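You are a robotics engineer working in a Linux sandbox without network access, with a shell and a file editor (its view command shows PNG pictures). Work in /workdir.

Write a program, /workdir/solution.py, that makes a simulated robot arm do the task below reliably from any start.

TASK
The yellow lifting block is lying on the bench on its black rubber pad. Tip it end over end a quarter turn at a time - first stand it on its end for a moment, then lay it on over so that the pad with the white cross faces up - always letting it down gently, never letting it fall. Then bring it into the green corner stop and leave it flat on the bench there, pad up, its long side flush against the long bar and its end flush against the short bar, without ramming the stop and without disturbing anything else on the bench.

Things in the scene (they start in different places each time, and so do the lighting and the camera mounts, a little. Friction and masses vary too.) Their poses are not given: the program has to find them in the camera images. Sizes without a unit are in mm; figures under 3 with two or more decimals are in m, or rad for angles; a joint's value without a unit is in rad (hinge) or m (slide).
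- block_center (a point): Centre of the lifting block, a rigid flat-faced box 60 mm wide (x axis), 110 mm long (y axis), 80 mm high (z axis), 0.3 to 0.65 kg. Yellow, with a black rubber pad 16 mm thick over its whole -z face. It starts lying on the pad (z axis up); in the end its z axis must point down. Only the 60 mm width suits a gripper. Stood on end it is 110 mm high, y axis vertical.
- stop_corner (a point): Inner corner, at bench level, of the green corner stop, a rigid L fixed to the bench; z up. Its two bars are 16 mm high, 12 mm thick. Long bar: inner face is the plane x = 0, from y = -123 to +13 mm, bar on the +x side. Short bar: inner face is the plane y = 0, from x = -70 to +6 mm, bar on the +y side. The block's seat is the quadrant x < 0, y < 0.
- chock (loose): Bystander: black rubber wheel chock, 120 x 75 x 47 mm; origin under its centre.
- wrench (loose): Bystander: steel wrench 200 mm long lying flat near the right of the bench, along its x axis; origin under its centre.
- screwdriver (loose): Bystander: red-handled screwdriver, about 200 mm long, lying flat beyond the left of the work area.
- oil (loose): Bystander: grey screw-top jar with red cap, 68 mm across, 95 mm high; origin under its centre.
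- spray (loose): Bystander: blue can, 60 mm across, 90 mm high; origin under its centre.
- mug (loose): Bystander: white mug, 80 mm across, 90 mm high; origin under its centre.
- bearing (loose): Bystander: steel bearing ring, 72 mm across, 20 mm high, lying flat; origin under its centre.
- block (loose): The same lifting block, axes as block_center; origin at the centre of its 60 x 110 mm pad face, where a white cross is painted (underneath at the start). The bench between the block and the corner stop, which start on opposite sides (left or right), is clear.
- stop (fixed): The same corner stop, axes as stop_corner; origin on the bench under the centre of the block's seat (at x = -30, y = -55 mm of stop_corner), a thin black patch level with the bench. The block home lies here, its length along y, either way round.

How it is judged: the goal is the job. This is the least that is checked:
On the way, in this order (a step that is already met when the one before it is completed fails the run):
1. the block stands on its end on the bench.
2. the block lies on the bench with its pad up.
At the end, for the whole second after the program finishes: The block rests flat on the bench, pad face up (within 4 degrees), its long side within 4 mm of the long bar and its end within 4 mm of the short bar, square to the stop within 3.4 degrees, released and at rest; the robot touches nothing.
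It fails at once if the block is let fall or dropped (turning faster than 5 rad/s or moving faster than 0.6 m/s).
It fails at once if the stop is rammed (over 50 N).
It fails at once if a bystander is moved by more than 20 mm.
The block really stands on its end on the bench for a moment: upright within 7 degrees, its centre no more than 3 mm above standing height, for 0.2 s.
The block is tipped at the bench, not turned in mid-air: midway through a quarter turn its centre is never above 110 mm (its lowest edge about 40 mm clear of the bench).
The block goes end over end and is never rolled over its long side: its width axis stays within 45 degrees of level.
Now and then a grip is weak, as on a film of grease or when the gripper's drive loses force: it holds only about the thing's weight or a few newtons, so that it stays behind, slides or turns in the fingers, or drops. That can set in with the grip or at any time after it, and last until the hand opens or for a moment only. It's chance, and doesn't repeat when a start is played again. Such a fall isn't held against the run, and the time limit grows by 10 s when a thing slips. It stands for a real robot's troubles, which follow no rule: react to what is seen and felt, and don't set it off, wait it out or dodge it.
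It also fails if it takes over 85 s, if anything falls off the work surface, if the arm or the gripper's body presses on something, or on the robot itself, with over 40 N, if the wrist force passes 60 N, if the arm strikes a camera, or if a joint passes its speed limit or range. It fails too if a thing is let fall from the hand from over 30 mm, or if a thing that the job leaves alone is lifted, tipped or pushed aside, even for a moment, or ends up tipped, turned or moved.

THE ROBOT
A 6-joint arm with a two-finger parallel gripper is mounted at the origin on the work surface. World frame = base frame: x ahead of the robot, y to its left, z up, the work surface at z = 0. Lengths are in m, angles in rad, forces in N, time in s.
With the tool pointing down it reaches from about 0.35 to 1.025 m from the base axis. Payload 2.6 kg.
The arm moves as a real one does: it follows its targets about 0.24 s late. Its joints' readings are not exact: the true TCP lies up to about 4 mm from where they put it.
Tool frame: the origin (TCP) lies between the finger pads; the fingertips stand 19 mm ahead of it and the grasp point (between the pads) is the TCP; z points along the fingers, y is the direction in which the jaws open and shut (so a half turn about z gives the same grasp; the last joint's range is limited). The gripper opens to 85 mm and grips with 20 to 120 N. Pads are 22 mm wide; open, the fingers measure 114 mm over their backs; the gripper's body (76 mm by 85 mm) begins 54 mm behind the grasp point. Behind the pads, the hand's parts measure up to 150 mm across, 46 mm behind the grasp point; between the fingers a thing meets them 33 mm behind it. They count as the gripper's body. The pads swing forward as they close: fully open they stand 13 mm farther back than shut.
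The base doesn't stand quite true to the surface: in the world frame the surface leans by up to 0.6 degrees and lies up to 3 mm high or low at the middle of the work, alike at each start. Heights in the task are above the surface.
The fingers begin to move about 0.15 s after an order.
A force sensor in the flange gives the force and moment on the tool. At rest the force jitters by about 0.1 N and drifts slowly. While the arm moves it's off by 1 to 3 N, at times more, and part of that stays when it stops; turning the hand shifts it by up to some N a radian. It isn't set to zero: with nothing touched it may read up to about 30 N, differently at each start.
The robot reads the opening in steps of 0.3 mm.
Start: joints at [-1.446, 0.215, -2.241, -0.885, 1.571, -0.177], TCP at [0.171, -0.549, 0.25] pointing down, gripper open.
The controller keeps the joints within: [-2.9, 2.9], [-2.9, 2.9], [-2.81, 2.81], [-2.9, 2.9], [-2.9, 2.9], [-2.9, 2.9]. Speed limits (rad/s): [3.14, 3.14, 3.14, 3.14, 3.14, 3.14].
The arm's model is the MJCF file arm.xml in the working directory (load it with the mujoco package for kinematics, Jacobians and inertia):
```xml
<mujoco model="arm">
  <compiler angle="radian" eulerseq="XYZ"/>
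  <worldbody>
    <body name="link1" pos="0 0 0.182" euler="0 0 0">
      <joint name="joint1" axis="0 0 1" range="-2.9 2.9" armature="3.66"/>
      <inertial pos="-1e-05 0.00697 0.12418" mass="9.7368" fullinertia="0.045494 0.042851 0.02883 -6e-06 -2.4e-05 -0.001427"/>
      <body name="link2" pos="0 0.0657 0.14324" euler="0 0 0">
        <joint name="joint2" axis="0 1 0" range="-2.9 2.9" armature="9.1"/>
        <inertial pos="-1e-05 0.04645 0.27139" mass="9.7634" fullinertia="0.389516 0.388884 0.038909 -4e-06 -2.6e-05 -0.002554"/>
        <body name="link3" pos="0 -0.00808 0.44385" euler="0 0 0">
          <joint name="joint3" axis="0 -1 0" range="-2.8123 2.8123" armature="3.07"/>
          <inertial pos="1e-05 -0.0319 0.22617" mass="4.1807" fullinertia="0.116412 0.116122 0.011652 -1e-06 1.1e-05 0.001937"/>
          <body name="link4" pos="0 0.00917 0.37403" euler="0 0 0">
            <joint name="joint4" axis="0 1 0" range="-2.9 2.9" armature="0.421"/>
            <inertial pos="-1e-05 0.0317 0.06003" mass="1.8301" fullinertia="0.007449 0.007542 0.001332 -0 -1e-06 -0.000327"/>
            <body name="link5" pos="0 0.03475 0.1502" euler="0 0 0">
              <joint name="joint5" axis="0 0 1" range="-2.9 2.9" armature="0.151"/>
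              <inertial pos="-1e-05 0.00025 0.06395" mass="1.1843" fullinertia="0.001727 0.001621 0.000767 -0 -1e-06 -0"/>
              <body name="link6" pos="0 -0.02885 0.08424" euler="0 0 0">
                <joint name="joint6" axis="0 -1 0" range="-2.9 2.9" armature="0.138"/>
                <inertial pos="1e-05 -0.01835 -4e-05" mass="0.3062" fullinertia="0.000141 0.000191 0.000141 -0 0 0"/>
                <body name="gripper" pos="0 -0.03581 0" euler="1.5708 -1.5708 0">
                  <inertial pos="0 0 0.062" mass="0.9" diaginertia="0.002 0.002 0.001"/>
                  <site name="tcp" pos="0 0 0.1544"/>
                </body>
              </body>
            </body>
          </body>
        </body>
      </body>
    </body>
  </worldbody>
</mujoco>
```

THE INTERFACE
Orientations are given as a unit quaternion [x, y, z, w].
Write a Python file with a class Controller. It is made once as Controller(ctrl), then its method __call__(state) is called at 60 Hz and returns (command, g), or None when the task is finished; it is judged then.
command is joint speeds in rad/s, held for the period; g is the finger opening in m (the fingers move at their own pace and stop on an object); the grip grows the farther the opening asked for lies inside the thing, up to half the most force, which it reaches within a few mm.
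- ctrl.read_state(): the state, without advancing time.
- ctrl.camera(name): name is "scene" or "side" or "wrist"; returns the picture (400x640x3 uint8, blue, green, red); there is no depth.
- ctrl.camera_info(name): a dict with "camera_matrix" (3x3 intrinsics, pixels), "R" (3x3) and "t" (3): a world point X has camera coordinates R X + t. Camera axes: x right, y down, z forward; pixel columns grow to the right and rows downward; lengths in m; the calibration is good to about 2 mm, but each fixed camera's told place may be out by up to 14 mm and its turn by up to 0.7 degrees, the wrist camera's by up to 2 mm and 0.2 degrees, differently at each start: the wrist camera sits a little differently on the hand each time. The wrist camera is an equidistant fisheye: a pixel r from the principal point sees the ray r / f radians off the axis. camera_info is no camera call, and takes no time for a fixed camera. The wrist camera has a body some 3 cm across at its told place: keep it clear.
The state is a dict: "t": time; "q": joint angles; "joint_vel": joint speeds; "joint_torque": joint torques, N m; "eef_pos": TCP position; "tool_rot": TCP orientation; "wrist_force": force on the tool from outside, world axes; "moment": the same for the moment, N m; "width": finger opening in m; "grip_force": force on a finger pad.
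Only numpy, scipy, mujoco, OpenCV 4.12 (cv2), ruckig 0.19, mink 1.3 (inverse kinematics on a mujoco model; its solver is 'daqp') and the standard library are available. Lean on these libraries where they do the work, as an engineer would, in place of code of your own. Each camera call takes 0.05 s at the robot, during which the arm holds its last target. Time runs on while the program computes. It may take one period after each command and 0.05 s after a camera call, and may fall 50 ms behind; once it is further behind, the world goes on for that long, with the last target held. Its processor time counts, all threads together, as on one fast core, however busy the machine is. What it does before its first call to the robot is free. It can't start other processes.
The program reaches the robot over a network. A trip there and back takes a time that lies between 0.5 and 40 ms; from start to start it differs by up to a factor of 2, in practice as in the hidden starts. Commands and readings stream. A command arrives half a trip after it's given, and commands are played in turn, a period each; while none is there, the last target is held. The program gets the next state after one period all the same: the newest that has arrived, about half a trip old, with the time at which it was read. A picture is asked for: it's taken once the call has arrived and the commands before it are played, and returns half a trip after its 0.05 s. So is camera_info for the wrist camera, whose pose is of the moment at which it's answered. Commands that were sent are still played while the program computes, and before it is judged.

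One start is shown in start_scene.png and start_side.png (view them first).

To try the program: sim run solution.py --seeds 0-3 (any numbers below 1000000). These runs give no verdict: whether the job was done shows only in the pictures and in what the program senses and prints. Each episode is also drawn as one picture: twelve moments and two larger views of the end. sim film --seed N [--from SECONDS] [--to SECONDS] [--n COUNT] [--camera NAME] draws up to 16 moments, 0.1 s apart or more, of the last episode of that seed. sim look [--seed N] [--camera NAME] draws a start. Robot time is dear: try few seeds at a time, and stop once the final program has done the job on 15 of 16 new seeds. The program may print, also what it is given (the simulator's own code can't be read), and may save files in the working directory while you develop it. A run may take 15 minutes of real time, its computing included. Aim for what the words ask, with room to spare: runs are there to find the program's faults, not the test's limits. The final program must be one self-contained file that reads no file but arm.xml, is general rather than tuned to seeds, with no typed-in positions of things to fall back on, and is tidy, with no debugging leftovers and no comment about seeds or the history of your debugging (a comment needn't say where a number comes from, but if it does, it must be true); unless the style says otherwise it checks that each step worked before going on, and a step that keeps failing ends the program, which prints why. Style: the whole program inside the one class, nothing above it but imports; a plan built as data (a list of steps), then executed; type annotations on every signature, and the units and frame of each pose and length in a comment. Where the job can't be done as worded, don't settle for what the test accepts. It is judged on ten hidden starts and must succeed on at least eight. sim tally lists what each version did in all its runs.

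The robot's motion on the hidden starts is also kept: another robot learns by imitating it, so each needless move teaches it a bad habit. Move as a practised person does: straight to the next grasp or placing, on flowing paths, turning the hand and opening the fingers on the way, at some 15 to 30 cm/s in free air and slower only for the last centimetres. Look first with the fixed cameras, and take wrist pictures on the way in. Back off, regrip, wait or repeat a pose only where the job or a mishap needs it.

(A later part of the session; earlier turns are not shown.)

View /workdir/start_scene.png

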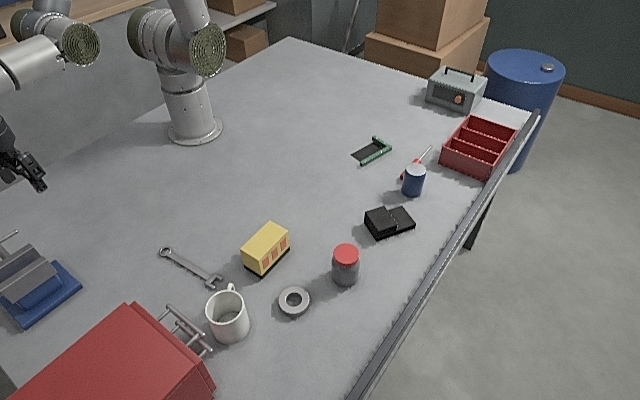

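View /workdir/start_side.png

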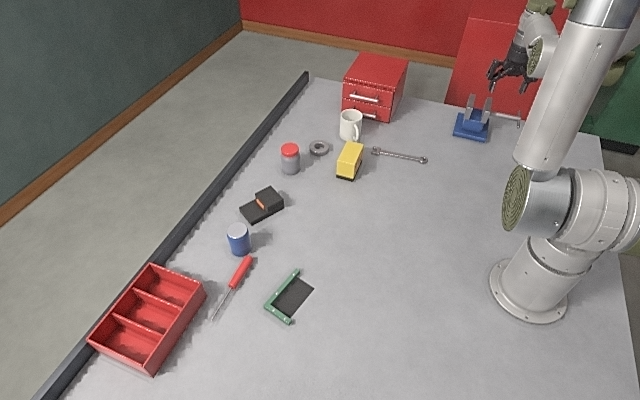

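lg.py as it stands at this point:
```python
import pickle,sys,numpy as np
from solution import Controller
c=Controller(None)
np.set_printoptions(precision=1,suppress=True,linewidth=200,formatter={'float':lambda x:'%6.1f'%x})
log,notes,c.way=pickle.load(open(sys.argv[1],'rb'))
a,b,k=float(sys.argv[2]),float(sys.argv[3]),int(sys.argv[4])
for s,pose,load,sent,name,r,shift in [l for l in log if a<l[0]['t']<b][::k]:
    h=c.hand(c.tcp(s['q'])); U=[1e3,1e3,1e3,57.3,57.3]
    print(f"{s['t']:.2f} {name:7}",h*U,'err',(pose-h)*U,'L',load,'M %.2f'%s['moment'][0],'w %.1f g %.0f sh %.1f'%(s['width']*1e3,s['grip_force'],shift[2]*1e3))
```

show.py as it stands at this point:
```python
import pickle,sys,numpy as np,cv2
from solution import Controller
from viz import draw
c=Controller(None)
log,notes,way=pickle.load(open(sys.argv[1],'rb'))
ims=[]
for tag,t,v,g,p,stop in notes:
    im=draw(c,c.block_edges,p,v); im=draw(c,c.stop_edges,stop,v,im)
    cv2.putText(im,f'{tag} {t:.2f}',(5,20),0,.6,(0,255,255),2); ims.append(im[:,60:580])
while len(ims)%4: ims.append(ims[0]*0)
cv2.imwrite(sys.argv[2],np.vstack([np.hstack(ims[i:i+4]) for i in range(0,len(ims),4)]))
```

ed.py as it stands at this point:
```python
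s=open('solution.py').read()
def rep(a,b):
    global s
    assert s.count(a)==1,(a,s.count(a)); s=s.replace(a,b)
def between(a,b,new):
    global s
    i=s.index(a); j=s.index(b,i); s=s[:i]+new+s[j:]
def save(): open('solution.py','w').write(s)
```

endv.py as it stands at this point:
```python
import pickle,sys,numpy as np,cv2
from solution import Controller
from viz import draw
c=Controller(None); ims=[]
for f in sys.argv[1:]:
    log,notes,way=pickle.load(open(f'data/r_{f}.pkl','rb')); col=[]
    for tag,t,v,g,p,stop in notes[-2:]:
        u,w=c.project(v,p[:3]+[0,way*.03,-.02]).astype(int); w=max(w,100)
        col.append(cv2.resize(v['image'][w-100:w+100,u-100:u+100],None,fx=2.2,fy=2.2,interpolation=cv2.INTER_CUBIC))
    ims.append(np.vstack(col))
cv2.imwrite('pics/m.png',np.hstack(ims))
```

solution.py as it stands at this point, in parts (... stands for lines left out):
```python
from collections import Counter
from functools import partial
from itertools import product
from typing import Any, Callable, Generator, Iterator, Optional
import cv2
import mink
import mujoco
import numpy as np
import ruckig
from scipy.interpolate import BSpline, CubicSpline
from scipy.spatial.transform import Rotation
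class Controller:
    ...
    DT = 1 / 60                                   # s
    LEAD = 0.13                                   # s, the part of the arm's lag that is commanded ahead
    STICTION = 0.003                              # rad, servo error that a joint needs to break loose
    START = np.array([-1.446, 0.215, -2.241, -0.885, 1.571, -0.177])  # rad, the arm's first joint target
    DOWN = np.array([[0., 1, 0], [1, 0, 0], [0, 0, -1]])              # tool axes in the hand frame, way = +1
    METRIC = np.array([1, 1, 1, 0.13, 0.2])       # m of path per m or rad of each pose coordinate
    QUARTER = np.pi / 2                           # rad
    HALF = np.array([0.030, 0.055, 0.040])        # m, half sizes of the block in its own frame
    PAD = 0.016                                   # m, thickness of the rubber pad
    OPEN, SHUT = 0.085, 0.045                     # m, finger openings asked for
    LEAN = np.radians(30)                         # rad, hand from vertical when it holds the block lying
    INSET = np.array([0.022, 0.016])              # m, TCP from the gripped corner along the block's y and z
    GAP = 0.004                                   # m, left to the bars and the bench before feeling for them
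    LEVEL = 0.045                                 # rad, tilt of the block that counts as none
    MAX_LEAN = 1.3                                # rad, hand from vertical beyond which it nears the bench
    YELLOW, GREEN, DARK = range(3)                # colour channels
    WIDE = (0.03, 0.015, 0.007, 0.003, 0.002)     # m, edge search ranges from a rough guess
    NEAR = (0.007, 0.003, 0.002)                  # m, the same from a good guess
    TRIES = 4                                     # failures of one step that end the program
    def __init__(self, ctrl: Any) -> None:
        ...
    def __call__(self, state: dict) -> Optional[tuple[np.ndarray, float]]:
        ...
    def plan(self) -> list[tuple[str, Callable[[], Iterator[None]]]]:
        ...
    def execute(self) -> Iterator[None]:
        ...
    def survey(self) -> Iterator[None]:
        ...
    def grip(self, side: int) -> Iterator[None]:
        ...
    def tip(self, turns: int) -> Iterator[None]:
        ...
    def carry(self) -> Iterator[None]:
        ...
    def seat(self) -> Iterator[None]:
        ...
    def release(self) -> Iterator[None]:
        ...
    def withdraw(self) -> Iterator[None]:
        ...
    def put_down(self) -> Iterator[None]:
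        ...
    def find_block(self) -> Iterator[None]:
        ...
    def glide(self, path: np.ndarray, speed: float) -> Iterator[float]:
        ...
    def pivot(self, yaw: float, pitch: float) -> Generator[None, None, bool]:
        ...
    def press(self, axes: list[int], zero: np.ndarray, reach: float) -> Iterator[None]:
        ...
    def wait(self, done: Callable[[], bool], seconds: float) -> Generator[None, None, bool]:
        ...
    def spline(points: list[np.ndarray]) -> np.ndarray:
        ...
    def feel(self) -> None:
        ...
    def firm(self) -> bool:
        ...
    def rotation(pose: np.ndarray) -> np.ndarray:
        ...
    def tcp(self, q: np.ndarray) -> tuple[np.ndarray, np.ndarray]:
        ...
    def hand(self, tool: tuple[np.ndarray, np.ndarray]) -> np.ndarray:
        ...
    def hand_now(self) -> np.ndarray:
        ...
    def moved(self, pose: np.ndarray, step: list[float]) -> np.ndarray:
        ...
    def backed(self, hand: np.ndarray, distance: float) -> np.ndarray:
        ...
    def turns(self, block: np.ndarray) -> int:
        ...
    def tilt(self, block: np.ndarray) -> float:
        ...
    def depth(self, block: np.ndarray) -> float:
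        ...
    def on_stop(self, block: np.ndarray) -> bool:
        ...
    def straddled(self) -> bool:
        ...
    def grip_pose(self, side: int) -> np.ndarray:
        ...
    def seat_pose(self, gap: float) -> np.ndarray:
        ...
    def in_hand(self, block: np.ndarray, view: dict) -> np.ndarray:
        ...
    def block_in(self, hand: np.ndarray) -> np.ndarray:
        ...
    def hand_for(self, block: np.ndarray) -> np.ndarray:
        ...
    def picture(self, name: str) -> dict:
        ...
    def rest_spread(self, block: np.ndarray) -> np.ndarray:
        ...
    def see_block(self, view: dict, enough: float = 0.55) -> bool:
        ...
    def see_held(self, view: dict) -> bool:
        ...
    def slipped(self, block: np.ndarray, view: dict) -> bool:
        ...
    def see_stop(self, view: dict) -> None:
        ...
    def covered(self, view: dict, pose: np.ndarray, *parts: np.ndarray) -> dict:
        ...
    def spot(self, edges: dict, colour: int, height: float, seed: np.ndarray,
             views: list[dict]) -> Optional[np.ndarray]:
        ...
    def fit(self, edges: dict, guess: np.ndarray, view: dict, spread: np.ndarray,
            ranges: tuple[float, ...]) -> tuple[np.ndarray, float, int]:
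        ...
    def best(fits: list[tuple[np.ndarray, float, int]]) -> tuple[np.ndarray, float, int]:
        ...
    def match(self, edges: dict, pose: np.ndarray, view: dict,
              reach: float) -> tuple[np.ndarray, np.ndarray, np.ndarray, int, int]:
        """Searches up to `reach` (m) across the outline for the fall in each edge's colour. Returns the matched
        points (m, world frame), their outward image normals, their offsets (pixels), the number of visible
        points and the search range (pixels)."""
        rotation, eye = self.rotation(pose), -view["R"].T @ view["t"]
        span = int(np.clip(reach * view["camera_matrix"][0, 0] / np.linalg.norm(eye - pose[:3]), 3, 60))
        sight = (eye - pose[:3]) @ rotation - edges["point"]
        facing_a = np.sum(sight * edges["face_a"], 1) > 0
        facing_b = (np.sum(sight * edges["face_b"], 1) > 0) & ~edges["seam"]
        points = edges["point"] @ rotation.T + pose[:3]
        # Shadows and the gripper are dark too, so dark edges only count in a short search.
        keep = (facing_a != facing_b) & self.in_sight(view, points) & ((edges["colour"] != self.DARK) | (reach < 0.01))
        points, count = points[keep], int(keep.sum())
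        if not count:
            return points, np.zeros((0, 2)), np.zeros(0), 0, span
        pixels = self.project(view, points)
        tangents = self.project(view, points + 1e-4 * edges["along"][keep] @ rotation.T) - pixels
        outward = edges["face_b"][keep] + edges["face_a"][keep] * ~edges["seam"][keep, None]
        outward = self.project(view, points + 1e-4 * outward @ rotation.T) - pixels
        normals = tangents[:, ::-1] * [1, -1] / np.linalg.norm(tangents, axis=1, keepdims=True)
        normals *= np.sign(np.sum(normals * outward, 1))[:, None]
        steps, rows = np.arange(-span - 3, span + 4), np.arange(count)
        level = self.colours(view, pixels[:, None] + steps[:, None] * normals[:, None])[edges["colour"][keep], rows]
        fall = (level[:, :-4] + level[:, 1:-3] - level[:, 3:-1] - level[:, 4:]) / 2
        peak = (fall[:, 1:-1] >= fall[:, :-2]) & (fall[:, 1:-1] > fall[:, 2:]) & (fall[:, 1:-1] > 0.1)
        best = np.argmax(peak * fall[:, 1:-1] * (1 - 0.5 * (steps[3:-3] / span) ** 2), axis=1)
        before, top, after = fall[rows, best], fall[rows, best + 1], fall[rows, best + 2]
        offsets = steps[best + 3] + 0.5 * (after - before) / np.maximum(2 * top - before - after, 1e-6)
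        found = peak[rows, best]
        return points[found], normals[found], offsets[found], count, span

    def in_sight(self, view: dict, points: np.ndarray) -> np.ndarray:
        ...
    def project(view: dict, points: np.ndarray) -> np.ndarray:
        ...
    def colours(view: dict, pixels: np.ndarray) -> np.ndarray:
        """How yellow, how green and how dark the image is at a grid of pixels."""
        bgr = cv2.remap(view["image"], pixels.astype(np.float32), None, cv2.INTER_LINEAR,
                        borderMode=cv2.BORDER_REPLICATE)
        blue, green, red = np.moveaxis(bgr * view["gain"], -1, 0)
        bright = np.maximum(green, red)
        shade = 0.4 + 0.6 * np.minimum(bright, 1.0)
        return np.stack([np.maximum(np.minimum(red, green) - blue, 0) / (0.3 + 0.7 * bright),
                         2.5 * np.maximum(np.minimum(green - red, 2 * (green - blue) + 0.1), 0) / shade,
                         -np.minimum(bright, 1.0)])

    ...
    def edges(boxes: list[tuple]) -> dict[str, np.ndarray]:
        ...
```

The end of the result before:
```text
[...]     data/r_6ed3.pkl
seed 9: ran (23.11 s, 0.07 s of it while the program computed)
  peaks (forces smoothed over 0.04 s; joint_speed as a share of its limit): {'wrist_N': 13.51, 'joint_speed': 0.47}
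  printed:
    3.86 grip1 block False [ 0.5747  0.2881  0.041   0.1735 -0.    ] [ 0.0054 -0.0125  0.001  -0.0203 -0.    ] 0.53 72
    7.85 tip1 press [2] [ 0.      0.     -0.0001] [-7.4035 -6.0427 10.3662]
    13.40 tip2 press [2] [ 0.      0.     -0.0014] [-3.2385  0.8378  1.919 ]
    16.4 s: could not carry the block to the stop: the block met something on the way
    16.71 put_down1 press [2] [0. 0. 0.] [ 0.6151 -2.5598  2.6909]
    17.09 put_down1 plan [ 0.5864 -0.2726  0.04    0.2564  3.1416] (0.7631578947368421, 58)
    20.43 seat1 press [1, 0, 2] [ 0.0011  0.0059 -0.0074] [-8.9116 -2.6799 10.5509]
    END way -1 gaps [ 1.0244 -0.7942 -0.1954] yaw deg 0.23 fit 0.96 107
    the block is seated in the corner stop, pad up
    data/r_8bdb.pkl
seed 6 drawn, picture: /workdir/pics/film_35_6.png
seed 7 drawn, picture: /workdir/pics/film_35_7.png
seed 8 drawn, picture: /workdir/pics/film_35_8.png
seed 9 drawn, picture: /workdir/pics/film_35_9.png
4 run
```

```bash
cd /workdir; python lg.py data/r_8bdb.pkl 14.6 17.2 3;python lg.py data/r_8bdb.pkl 17.6 19.0 4; python show.py data/r_8bdb.pkl pics/m.png; python -c "
import pickle,numpy as np
np.set_printoptions(precision=4,suppress=True)
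for n in pickle.load(open('data/r_8bdb.pkl','rb'))[1]: print(n[0],round(n[1],2),n[4],n[5])"
```

View /workdir/pics/m.png

```text
14.62 carry1  [ 571.2  -82.5   89.1    8.7   29.9] err [  -1.4  -26.1   -0.1    1.1    0.0] L [   0.5    1.0   -4.2] M -0.95 w 59.2 g 66 sh 0.0
14.67 carry1  [ 570.1  -92.3   89.1    9.1   30.0] err [  -1.3  -26.1   -0.1    1.1   -0.0] L [   0.2    1.2   -4.0] M -0.95 w 59.2 g 66 sh 0.0
14.72 carry1  [ 569.0 -102.1   89.2    9.5   30.0] err [  -1.1  -26.3   -0.1    1.1   -0.0] L [   0.0    1.3   -3.9] M -0.96 w 59.2 g 66 sh 0.0
14.77 carry1  [ 567.9 -111.9   89.1    9.9   30.0] err [  -0.9  -26.3   -0.0    1.1   -0.0] L [   0.2    1.0   -3.9] M -0.94 w 59.2 g 66 sh 0.0
14.82 carry1  [ 566.8 -121.8   89.1   10.3   30.0] err [  -0.6  -26.5    0.0    1.1   -0.0] L [   0.1    1.2   -3.9] M -0.95 w 59.2 g 66 sh 0.0
14.87 carry1  [ 565.9 -131.6   89.4   10.7   30.0] err [  -0.4  -26.6   -0.3    1.1   -0.0] L [   0.2    1.3   -3.6] M -0.96 w 59.2 g 66 sh 0.0
14.92 carry1  [ 565.4 -141.6   90.0   11.1   29.9] err [  -0.4  -26.5   -0.9    1.0    0.0] L [   0.5    1.4   -3.5] M -0.93 w 59.2 g 66 sh 0.0
14.97 carry1  [ 564.8 -151.6   90.1   11.5   29.9] err [  -0.2  -26.5   -1.1    1.0    0.0] L [   0.6    1.6   -3.8] M -0.95 w 59.2 g 66 sh 0.0
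15.02 carry1  [ 564.0 -161.5   90.2   11.8   29.9] err [   0.3  -26.6   -1.1    1.0    0.0] L [   0.7    2.1   -3.8] M -0.95 w 59.2 g 66 sh 0.0
15.12 carry1  [ 563.1 -181.3   90.3   12.5   29.9] err [   1.1  -16.7   -1.3    0.6    0.0] L [  -0.0    1.9   -4.2] M -0.96 w 59.2 g 66 sh 0.0
15.17 carry1  [ 563.0 -190.6   90.5   12.7   29.9] err [   1.3  -17.2   -1.5    0.6    0.1] L [   0.7    0.5   -3.6] M -1.05 w 59.2 g 66 sh 0.0
15.22 carry1  [ 562.8 -198.4   90.5   13.0   29.9] err [   1.8  -18.6   -1.4    0.6    0.1] L [  -0.4    0.9   -3.4] M -0.95 w 59.2 g 66 sh 0.0
15.27 carry1  [ 562.9 -205.8   89.9   13.3   30.0] err [   2.3  -19.6   -0.8    0.5   -0.0] L [   0.3    2.0   -4.2] M -0.88 w 59.2 g 66 sh 0.0
15.32 carry1  [ 563.0 -213.9   89.2   13.5   30.0] err [   2.9  -18.8   -0.1    0.4   -0.0] L [  -0.0    1.8   -4.5] M -0.94 w 59.2 g 66 sh 0.0
15.37 carry1  [ 563.5 -222.3   88.7   13.7   30.0] err [   3.2  -16.6    0.4    0.3   -0.0] L [  -0.5    1.2   -4.4] M -1.00 w 59.2 g 66 sh 0.0
15.42 carry1  [ 564.4 -229.9   88.5   13.9   30.0] err [   3.2  -14.4    0.6    0.2   -0.0] L [  -0.4    1.0   -4.5] M -1.02 w 59.2 g 66 sh 0.0
15.47 carry1  [ 565.3 -236.5   88.2   14.0   30.0] err [   3.2  -12.8    0.9    0.2   -0.0] L [  -0.2    0.5   -4.7] M -1.00 w 59.2 g 66 sh 0.0
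15.52 carry1  [ 566.2 -242.2   88.0   14.0   30.0] err [   3.5  -12.1    1.1    0.1   -0.1] L [  -0.5    1.0   -4.2] M -0.98 w 59.2 g 66 sh 0.0
15.57 carry1  [ 567.0 -247.1   87.7   14.1   30.0] err [   4.0  -12.2    1.4    0.1   -0.1] L [  -0.3    1.5   -4.3] M -0.97 w 59.2 g 66 sh 0.0
15.62 carry1  [ 568.0 -251.7   87.5   14.2   30.1] err [   4.6  -13.1    1.6    0.0   -0.1] L [  -0.4    1.7   -4.0] M -0.95 w 59.2 g 66 sh 0.0
15.67 carry1  [ 569.3 -256.4   87.4   14.2   30.1] err [   5.4  -14.6    1.6   -0.0   -0.1] L [  -0.4    1.9   -3.8] M -0.93 w 59.2 g 66 sh -0.4
15.78 carry1  [ 572.9 -267.8   87.6   14.3   30.0] err [   4.2  -10.0    1.4   -0.0   -0.1] L [  -0.5    1.7   -3.7] M -0.97 w 59.2 g 66 sh -0.4
15.82 carry1  [ 574.5 -273.0   87.7   14.2   30.0] err [   5.7  -12.2    1.0    0.1   -0.1] L [  -0.3    1.0   -3.4] M -0.98 w 59.2 g 66 sh -0.4
15.88 carry1  [ 576.2 -277.5   87.7   14.3   30.0] err [   7.7  -15.0    0.7    0.3   -0.1] L [  -0.3    1.4   -3.8] M -0.90 w 59.2 g 66 sh -0.4
15.93 carry1  [ 578.3 -282.7   87.4   14.4   30.1] err [   9.4  -17.0    0.6    0.4   -0.1] L [  -0.6    2.1   -3.9] M -0.86 w 59.2 g 66 sh -0.4
15.97 carry1  [ 581.1 -289.1   87.1   14.5   30.1] err [  10.4  -17.0   -0.1    0.4   -0.1] L [  -0.5    2.3   -4.0] M -0.90 w 59.2 g 66 sh -0.4
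16.02 carry1  [ 584.6 -296.2   86.8   14.7   30.1] err [  10.2  -14.7   -2.9    0.2   -0.1] L [  -0.9    1.4   -4.1] M -0.95 w 59.2 g 66 sh -0.4
16.07 carry1  [ 588.7 -303.0   86.5   14.8   30.0] err [   7.8   -8.3   -8.0    0.1   -0.0] L [  -0.8    1.3   -3.6] M -0.95 w 59.2 g 66 sh -0.4
16.12 carry1  [ 593.0 -309.4   85.4   14.8   29.8] err [   4.1   -1.1  -11.6    0.1    0.1] L [  -0.5    1.6   -3.5] M -0.96 w 59.2 g 66 sh -0.4
16.18 carry1  [ 596.8 -313.5   82.7   14.8   29.7] err [   0.7    3.8  -12.2    0.1    0.3] L [   1.4   -1.4   -2.1] M -1.16 w 59.2 g 66 sh -0.4
16.23 carry1  [ 596.9 -312.3   76.9   14.9   29.9] err [   0.8    3.3   -8.5    0.0    0.1] L [   1.1   -0.9   -2.1] M -1.03 w 59.2 g 66 sh -0.4
16.27 carry1  [ 595.8 -309.2   69.9   15.0   30.2] err [   2.0    0.4   -2.7   -0.1   -0.3] L [  -0.2    1.3   -4.6] M -0.98 w 59.2 g 66 sh -0.4
16.32 carry1  [ 595.6 -307.1   65.8   14.9   30.4] err [   2.2   -1.5    1.0   -0.0   -0.4] L [  -0.7    1.8   -5.8] M -0.97 w 59.2 g 66 sh -0.4
16.38 put_down1 [ 596.2 -306.9   65.0   14.9   30.3] err [  -0.3    0.2   -0.3    0.0    0.1] L [  -5.0    2.5    2.4] M -0.91 w 59.2 g 65 sh -0.4
16.43 put_down1 [ 598.2 -307.4   65.5   14.9   30.1] err [  -2.3    0.7   -0.7    0.1    0.3] L [   0.1    0.2   -2.0] M -1.18 w 59.2 g 66 sh -0.4
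16.48 put_down1 [ 597.6 -306.0   64.8   14.8   30.3] err [  -1.7   -0.7   -0.1    0.1    0.1] L [   0.7    1.3   -3.1] M -0.87 w 59.2 g 66 sh -0.4
16.52 put_down1 [ 597.2 -305.8   64.7   14.8   30.3] err [  -1.3   -0.9    0.0    0.1    0.0] L [  -0.3    0.2    0.5] M -0.70 w 59.2 g 66 sh -0.4
16.57 put_down1 [ 597.1 -305.7   64.6   14.9   30.3] err [  -1.2   -1.0    0.1    0.0    0.0] L [   0.3   -1.3    1.7] M -0.96 w 59.2 g 66 sh -0.4
16.62 put_down1 [ 597.0 -305.5   64.6   14.9   30.3] err [  -1.1   -1.1    0.1    0.0    0.0] L [   0.4   -2.4    2.7] M -1.05 w 59.2 g 66 sh -0.4
16.73 put_down1 [ 596.9 -305.6   64.6   14.9   30.3] err [  -1.1   -1.1    0.1   -0.0   -0.0] L [   1.0   -2.9    2.7] M -1.13 w 59.2 g 66 sh -0.4
16.77 put_down1 [ 596.9 -305.5   64.6   15.0   30.3] err [  -1.0   -1.2    0.2   -0.0    0.0] L [   1.3   -3.5    3.1] M -1.20 w 59.2 g 66 sh -0.4
16.82 put_down1 [ 596.9 -305.5   64.6   15.0   30.4] err [  -1.0   -1.2    0.2   -0.0   -0.0] L [   1.8   -3.5    3.3] M -1.21 w 59.2 g 67 sh -0.4
16.88 put_down1 [ 596.4 -305.1   64.3   15.0   30.4] err [  -0.5   -1.6    0.4   -0.0   -0.1] L [   1.2   -2.5    2.2] M -0.49 w 60.5 g 0 sh -0.4
16.93 put_down1 [ 594.8 -302.9   62.6   15.0   30.8] err [   1.1   -3.8    2.2   -0.1   -0.4] L [  -0.2    0.7    0.3] M -0.39 w 67.3 g 0 sh -0.4
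16.98 put_down1 [ 593.9 -301.9   61.6   15.0   30.9] err [   2.0   -4.8    3.1   -0.1   -0.6] L [  -0.2    1.4   -0.8] M -0.39 w 74.4 g 0 sh -0.4
17.02 put_down1 [ 594.0 -302.7   62.3   15.0   30.8] err [   1.8   -4.0    2.5   -0.1   -0.5] L [  -0.4    0.8   -0.2] M -0.42 w 80.8 g 0 sh -0.4
17.12 grip3   [ 594.1 -302.3   62.2   15.0   30.8] err [   1.7   -4.3    2.5   -0.1   -0.5] L [   0.1    0.8    0.1] M -0.40 w 85.0 g 0 sh 0.0
17.18 grip3   [ 593.9 -302.1   61.8   15.0   30.9] err [   1.8   -4.2    2.9   -0.1   -0.6] L [  -0.0    1.0   -0.4] M -0.41 w 85.0 g 0 sh 0.0
17.61 grip3   [ 595.3 -304.1   64.9   14.6   29.9] err [  -0.5   -0.4   -0.8    0.1    0.1] L [   0.1    0.4    0.2] M -0.41 w 61.2 g 0 sh 0.0
17.73 carry2  [ 595.5 -304.4   65.4   14.6   29.8] err [  -0.7   -0.1   -1.2    0.1    0.2] L [  -0.0   -0.2    1.2] M -0.36 w 59.2 g 66 sh 0.0
17.79 carry2  [ 595.6 -304.3   65.5   14.6   29.8] err [  -0.8   -0.2   -0.4    0.1    0.2] L [  -0.1   -0.4   -0.3] M -0.60 w 59.2 g 66 sh 0.0
17.86 carry2  [ 595.5 -304.2   65.6   14.6   29.8] err [  -0.6   -0.7    1.4    0.1    0.2] L [  -0.2   -0.4   -1.3] M -0.75 w 59.2 g 66 sh 0.0
17.93 carry2  [ 595.3 -303.9   65.9   14.7   29.8] err [   0.2   -2.4    3.0    0.1    0.1] L [   0.6   -0.2   -4.3] M -1.31 w 59.2 g 65 sh 0.0
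17.99 carry2  [ 594.6 -304.2   67.3   14.7   29.9] err [   1.7   -4.0    2.5    0.1    0.1] L [   0.4   -0.0   -4.8] M -1.08 w 59.2 g 65 sh 0.0
18.06 carry2  [ 595.5 -305.4   69.5   14.9   29.8] err [   1.3   -4.1    0.5   -0.0    0.1] L [  -0.2    1.1   -4.5] M -0.83 w 59.2 g 65 sh 0.0
18.12 carry2  [ 597.0 -308.4   71.4   15.0   29.7] err [  -0.1   -1.3   -1.4   -0.1    0.2] L [   0.3    0.7   -4.1] M -0.92 w 59.2 g 65 sh 0.0
18.24 seat1   [ 597.7 -312.2   73.1   15.0   29.5] err [  -0.8    2.5   -3.1   -0.1    0.4] L [  -0.1    0.3   -3.6] M -0.93 w 59.2 g 65 sh 0.0
18.31 seat1   [ 597.6 -312.2   72.5   15.0   29.6] err [  -0.8    2.8   -2.5   -0.1    0.3] L [   0.3    0.8   -3.7] M -0.91 w 59.2 g 65 sh 0.0
18.38 seat1   [ 596.8 -312.1   71.2   15.0   29.7] err [  -0.2    3.4   -1.2   -0.1    0.2] L [  -0.4    0.7   -4.4] M -0.95 w 59.2 g 65 sh 0.0
18.44 seat1   [ 596.8 -312.1   71.1   15.0   29.7] err [  -0.4    4.3   -1.1   -0.1    0.2] L [  -0.2    0.4   -4.5] M -0.95 w 59.2 g 65 sh 0.0
18.51 seat1   [ 596.5 -311.4   71.2   15.0   29.7] err [  -0.4    4.6   -1.2   -0.1    0.2] L [   0.3    0.5   -3.5] M -0.89 w 59.2 g 65 sh 0.0
18.57 seat1   [ 595.3 -309.9   69.5   15.0   29.8] err [   0.6    4.0    0.5   -0.0    0.1] L [   0.1    0.1   -3.9] M -0.98 w 59.2 g 65 sh 0.0
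18.64 seat1   [ 594.6 -307.4   68.3   14.9   29.9] err [   1.1    2.5    1.7    0.0   -0.0] L [  -0.6    0.5   -4.8] M -0.93 w 59.2 g 65 sh 0.0
18.71 seat1   [ 595.0 -305.8   68.6   14.8   30.0] err [   0.3    1.9    1.4    0.1   -0.1] L [   0.1    0.4   -4.6] M -0.91 w 59.2 g 65 sh 0.0
18.77 seat1   [ 595.4 -304.9   69.5   14.8   29.9] err [  -0.3    1.9    0.5    0.1   -0.0] L [  -0.1    0.2   -4.1] M -0.94 w 59.2 g 65 sh 0.0
18.84 seat1   [ 595.8 -303.7   70.3   14.8   29.8] err [  -0.9    1.8   -0.3    0.1    0.0] L [   0.5    0.4   -3.5] M -1.01 w 59.2 g 65 sh 0.0
18.91 seat1   [ 595.7 -303.4   70.8   14.9   29.7] err [  -1.1    2.3   -0.8    0.0    0.2] L [   0.5   -2.0   -5.3] M -1.88 w 59.2 g 65 sh 0.0
18.98 seat1   [ 595.7 -303.1   71.2   14.9   29.6] err [  -0.4    1.2   -1.2    0.0    0.3] L [   1.4   -4.3   -6.2] M -2.51 w 59.2 g 65 sh 0.0
block 3.86 [0.5692 0.3006 0.04   0.1939 0.    ] [ 0.5846 -0.2541 -0.      0.2455  0.    ]
block 4.19 [ 0.5747  0.2859  0.0403  0.1745 -0.    ] [ 0.5846 -0.2541 -0.      0.2455  0.    ]
block 5.24 [ 0.5741  0.2871  0.0427  0.1708 -0.    ] [ 0.5846 -0.2541 -0.      0.2455  0.    ]
held 7.65 [0.586  0.1931 0.0583 0.0719 1.5595] [ 0.5846 -0.2541 -0.      0.2455  0.    ]
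block 9.65 [0.587  0.196  0.0569 0.0707 1.5708] [ 0.5846 -0.2541 -0.      0.2455  0.    ]
stop 10.62 [0.5853 0.1975 0.0576 0.0698 1.5708] [ 0.5885 -0.2711  0.0008  0.2479  0.    ]
held 13.02 [0.5902 0.1023 0.0445 0.0365 3.1296] [ 0.5885 -0.2711  0.0008  0.2479  0.    ]
stop 15.08 [ 0.5551 -0.1332  0.0679  0.2084  3.1416] [ 0.5885 -0.2711  0.0008  0.2479  0.    ]
stop 15.72 [ 0.5596 -0.2259  0.0652  0.2484  3.1437] [ 0.5904 -0.2726  0.0003  0.2601  0.    ]
held 16.71 [ 0.5867 -0.2743  0.0425  0.2605  3.1484] [ 0.5904 -0.2726  0.0003  0.2601  0.    ]
block 17.09 [ 0.5864 -0.2726  0.04    0.2564  3.1416] [ 0.5904 -0.2726  0.0003  0.2601  0.    ]
plan 17.09 [ 0.5864 -0.2726  0.04    0.2564  3.1416] [ 0.5904 -0.2726  0.0003  0.2601  0.    ]
stop 17.68 [ 0.5866 -0.272   0.0397  0.2507  3.1416] [ 0.5904 -0.2726  0.0003  0.2601  0.    ]
held 18.19 [ 0.5877 -0.2772  0.0458  0.2617  3.1373] [ 0.5904 -0.2726  0.0003  0.2601  0.    ]
held 20.48 [ 0.5895 -0.271   0.0397  0.2603  3.1406] [ 0.5904 -0.2726  0.0003  0.2601  0.    ]
stop 21.73 [ 0.5892 -0.2721  0.0405  0.2641  3.1416] [ 0.5904 -0.2726  0.0003  0.2601  0.    ]
```

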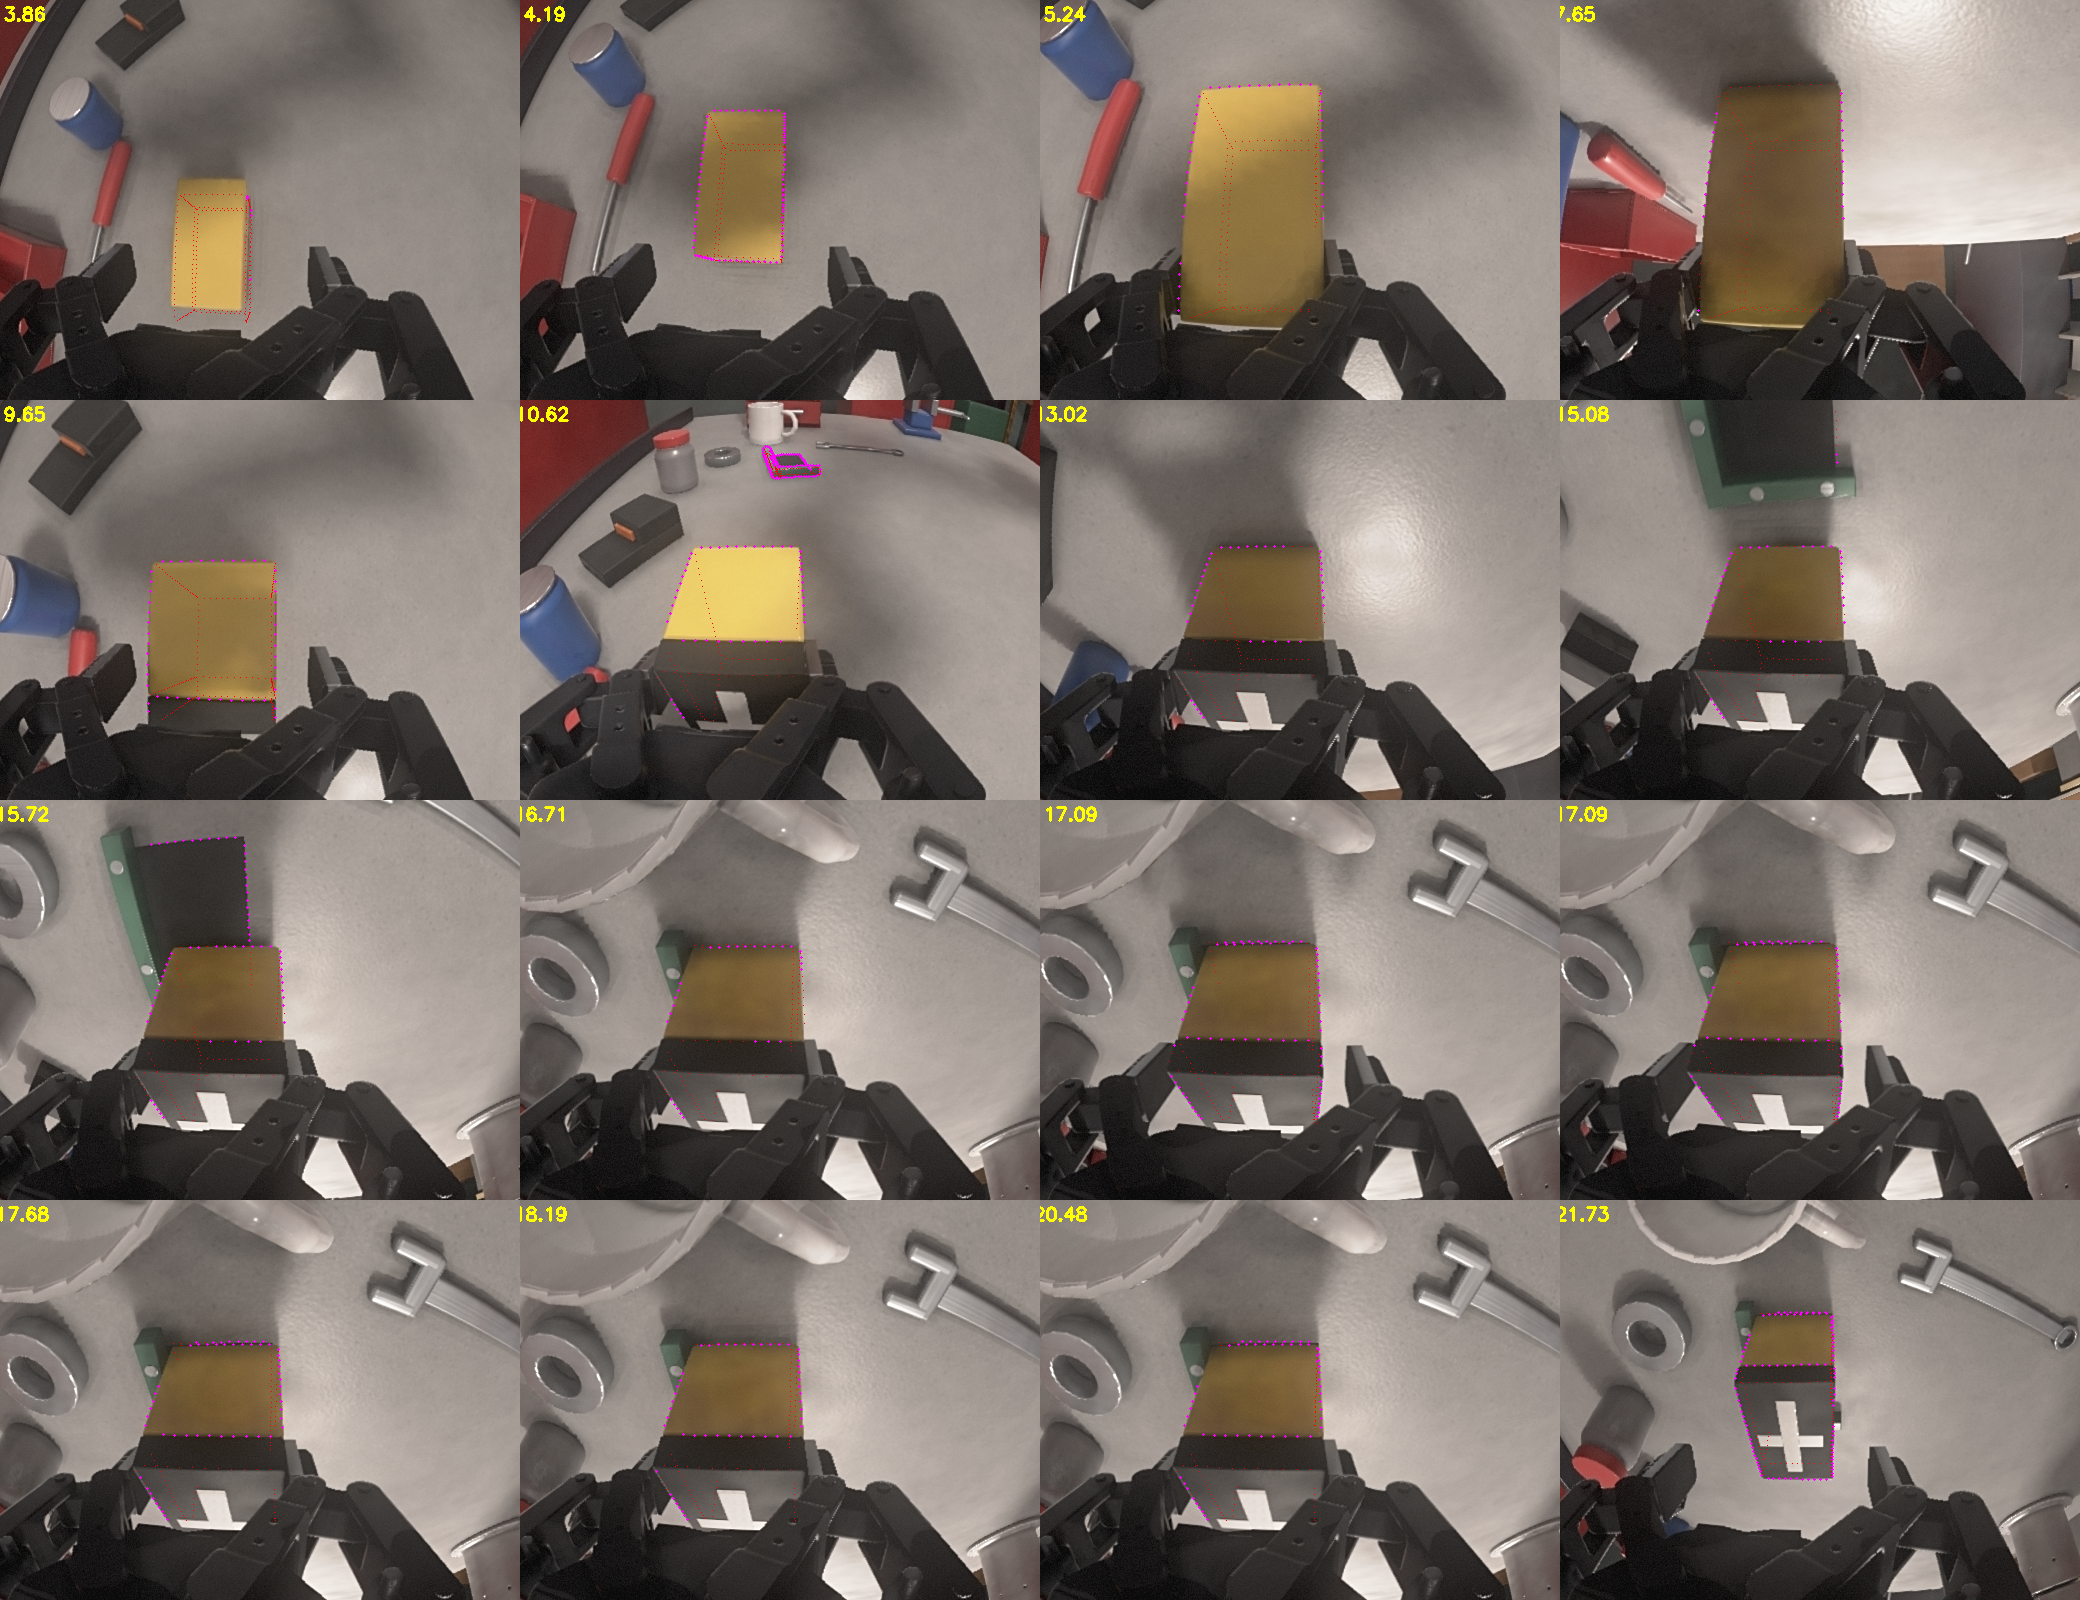

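```bash
cd /workdir; cat > ev.py <<'E'
import pickle,numpy as np,collections
from solution import Controller
np.set_printoptions(precision=4,suppress=True,linewidth=170)
c=Controller(None); c.state={'width':.06}
S=collections.defaultdict(list); rng=np.random.default_rng(0)
last=[None]
def best(f): last[0]=Controller.best(f); return last[0]
c.best=best
for f in 'beb6 f701 ba19 d92e ddc3 0ca2 6ed3 8bdb'.split():
    log,notes,c.way=pickle.load(open(f'data/r_{f}.pkl','rb')); final=notes[-2][5]
    for i,(tag,t,v,g,p,stop) in enumerate(notes):
        c.block=p.copy(); c.stop=stop.copy()
        if i<2:
            ref=notes[2][4]; c.block=ref+[*rng.choice([-.015,.015],2),0,.03,0]; c.block[2]=.04; c.see_block(v); S[f'reach{i}'].append((last[0][1],last[0][2],*((last[0][0]-ref)[:3]*1e3)))
        elif v['width']>.08 or i==2:
            c.see_block(v); S['rest'].append((*last[0][1:],*((last[0][0]-p)[:3]*1e3)))
            if i==2: c.held=c.in_hand(c.block,v)
        elif tag=='stop' and abs(c.turns(p))==1 or notes[i-1][2]['width']>.08:
            c.see_block(v); S['rest'].append((*last[0][1:],*((last[0][0]-p)[:3]*1e3))); c.held=c.in_hand(c.block,v)
        else:
            h=c.held.copy(); r=c.see_held(v); d=c.in_hand(last[0][0],v)-h; S['held'].append((*last[0][1:],d[1]*1e3,d[2]*1e3,d[4]*1e3))
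        if tag=='stop' and i<len(notes)-1:
            c.stop=final+[.004,-.005,0,.01,0]; c.see_stop(v)
            if last[0][2]>0: S['far' if c.turns(p)==1 else 'near'].append((*last[0][1:],*((last[0][0]-final)[[0,1,3]]*1e3)))
np.set_printoptions(precision=2)
for k,v in S.items(): v=np.array(v); print(k,len(v),'min',v.min(0),'mean',v.mean(0),'max',v.max(0))
print(np.array(S['near']).T)
E
python ev.py; python - <<'E'
from ed import *
rep("np.maximum(np.minimum(red, green) - blue, 0) / (0.3 + 0.7 * bright)","np.maximum(np.minimum(red - blue, 1.5 * (green - blue)), 0) / (0.3 + 0.7 * bright)")
rep("(fall[:, 1:-1] > 0.1)","(fall[:, 1:-1] > 0.07)")
between("        facing_a = ","        points, count = points[keep]",'''        sight /= np.linalg.norm(sight, axis=1, keepdims=True)
        facing_a, facing_b = np.sum(sight * edges["face_a"], 1), np.sum(sight * edges["face_b"], 1) * ~edges["seam"]
        points = edges["point"] @ rotation.T + pose[:3]
        # Shadows and the gripper are dark too, so dark edges only count in a short search, and not edge-on.
        distinct = (edges["colour"] != self.DARK) | ((np.maximum(facing_a, facing_b) > 0.25) & (reach < 0.01))
        keep = ((facing_a > 0) != (facing_b > 0)) & distinct & self.in_sight(view, points)
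''')
save()
E
echo; python ev.py
```

```text
reach0 8 min [ 0.53 50.   -1.44 -1.86 -1.97] mean [ 0.81 78.25 -0.68 -0.17  1.87] max [  1.   113.     0.59   1.13   5.33]
reach1 8 min [ 0.66 64.   -0.58 -1.4  -2.59] mean [ 0.9  81.62 -0.2  -0.15  1.63] max [  1.   105.     0.62   1.01   3.62]
rest 38 min [ 0.79 41.   -0.54 -1.39 -0.22] mean [ 0.92 64.45 -0.04  0.11  0.61] max [  0.98 106.     0.45   1.47   1.66]
held 51 min [  0.6   25.    -1.43  -1.26 -24.66] mean [ 0.85 49.18 -0.07 -0.5   2.  ] max [ 0.98 64.    1.19  0.42 26.72]
far 8 min [  0.6  104.    -1.58  -8.     1.25] mean [  0.74 127.5    0.12  -2.47   5.42] max [  0.88 152.     2.49   4.73  12.47]
near 17 min [ 0.5  10.   -1.52 -0.03 -0.3 ] mean [ 0.79 69.24 -0.07  0.25  4.35] max [  0.98 102.     1.1    1.1   11.33]
[[  0.98   0.77   0.95   0.76   0.71   0.82   0.82   0.87   0.98   0.8    0.7    0.79   0.91   0.73   0.5    0.71   0.71]
 [ 60.    98.    61.    96.    73.    70.    81.    73.    61.   102.    69.    66.    51.    95.    48.    63.    10.  ]
 [ -0.8   -0.01  -0.77   0.08   0.58  -0.1    1.1   -0.02  -0.79  -0.02   1.09  -0.05  -0.5    0.02   0.51  -0.1   -1.52]
 [  0.33   0.05   0.41  -0.01   0.08  -0.03   0.1    0.08   0.3    0.03   0.26  -0.03   1.1    0.01   0.46   0.03   1.02]
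 [  6.67   0.7    5.06   2.65   3.96   2.69   4.08   2.87   4.58  -0.3    6.75   2.67   6.11   1.22  11.33   5.03   7.94]]

reach0 8 min [ 0.76 41.   -1.39 -2.26 -1.76] mean [ 0.88 66.25 -0.73 -0.31  1.88] max [ 1.   84.    0.55  1.36  5.81]
reach1 8 min [ 0.93 64.   -0.63 -1.18 -2.08] mean [ 0.99 75.25 -0.23 -0.19  2.  ] max [ 1.   88.    0.52  1.12  3.89]
rest 38 min [ 0.84 42.   -0.58 -1.39 -0.22] mean [ 0.92 64.55 -0.07  0.11  0.78] max [  1.   105.     0.57   1.8    2.03]
held 51 min [  0.65  28.    -1.49  -1.32 -23.47] mean [ 0.86 49.22 -0.08 -0.53  2.66] max [ 0.98 61.    1.22  0.58 35.86]
far 8 min [ 0.65 98.   -2.35 -6.63 -0.89] mean [  0.76 120.25   0.19  -2.99   5.55] max [  0.91 157.     2.17   0.25  14.13]
near 17 min [ 0.64 11.   -1.62 -0.02  0.86] mean [ 0.86 69.    0.11  0.34  5.04] max [  0.98 104.     1.81   1.28   9.91]
[[  0.98   0.83   0.97   0.88   0.83   0.93   0.87   0.91   0.98   0.88   0.71   0.79   0.95   0.87   0.64   0.75   0.85]
 [ 60.    96.    62.   100.    78.    67.    79.    64.    61.   102.    65.    56.    53.   104.    61.    54.    11.  ]
 [ -0.8   -0.01  -0.75   0.08   1.02   0.56   1.81   0.56  -0.79   0.     1.36   0.42  -0.55   0.09   0.3    0.26  -1.62]
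 [  0.33   0.09   0.4   -0.02   0.11   0.17   0.37   0.14   0.3    0.01   0.46   0.32   1.08  -0.02   0.51   0.33   1.28]
 [  6.67   0.86   4.21   2.02   9.39   3.12   5.95   4.62   4.58   1.     7.37   3.15   7.41   1.91   6.21   7.39   9.91]]
```

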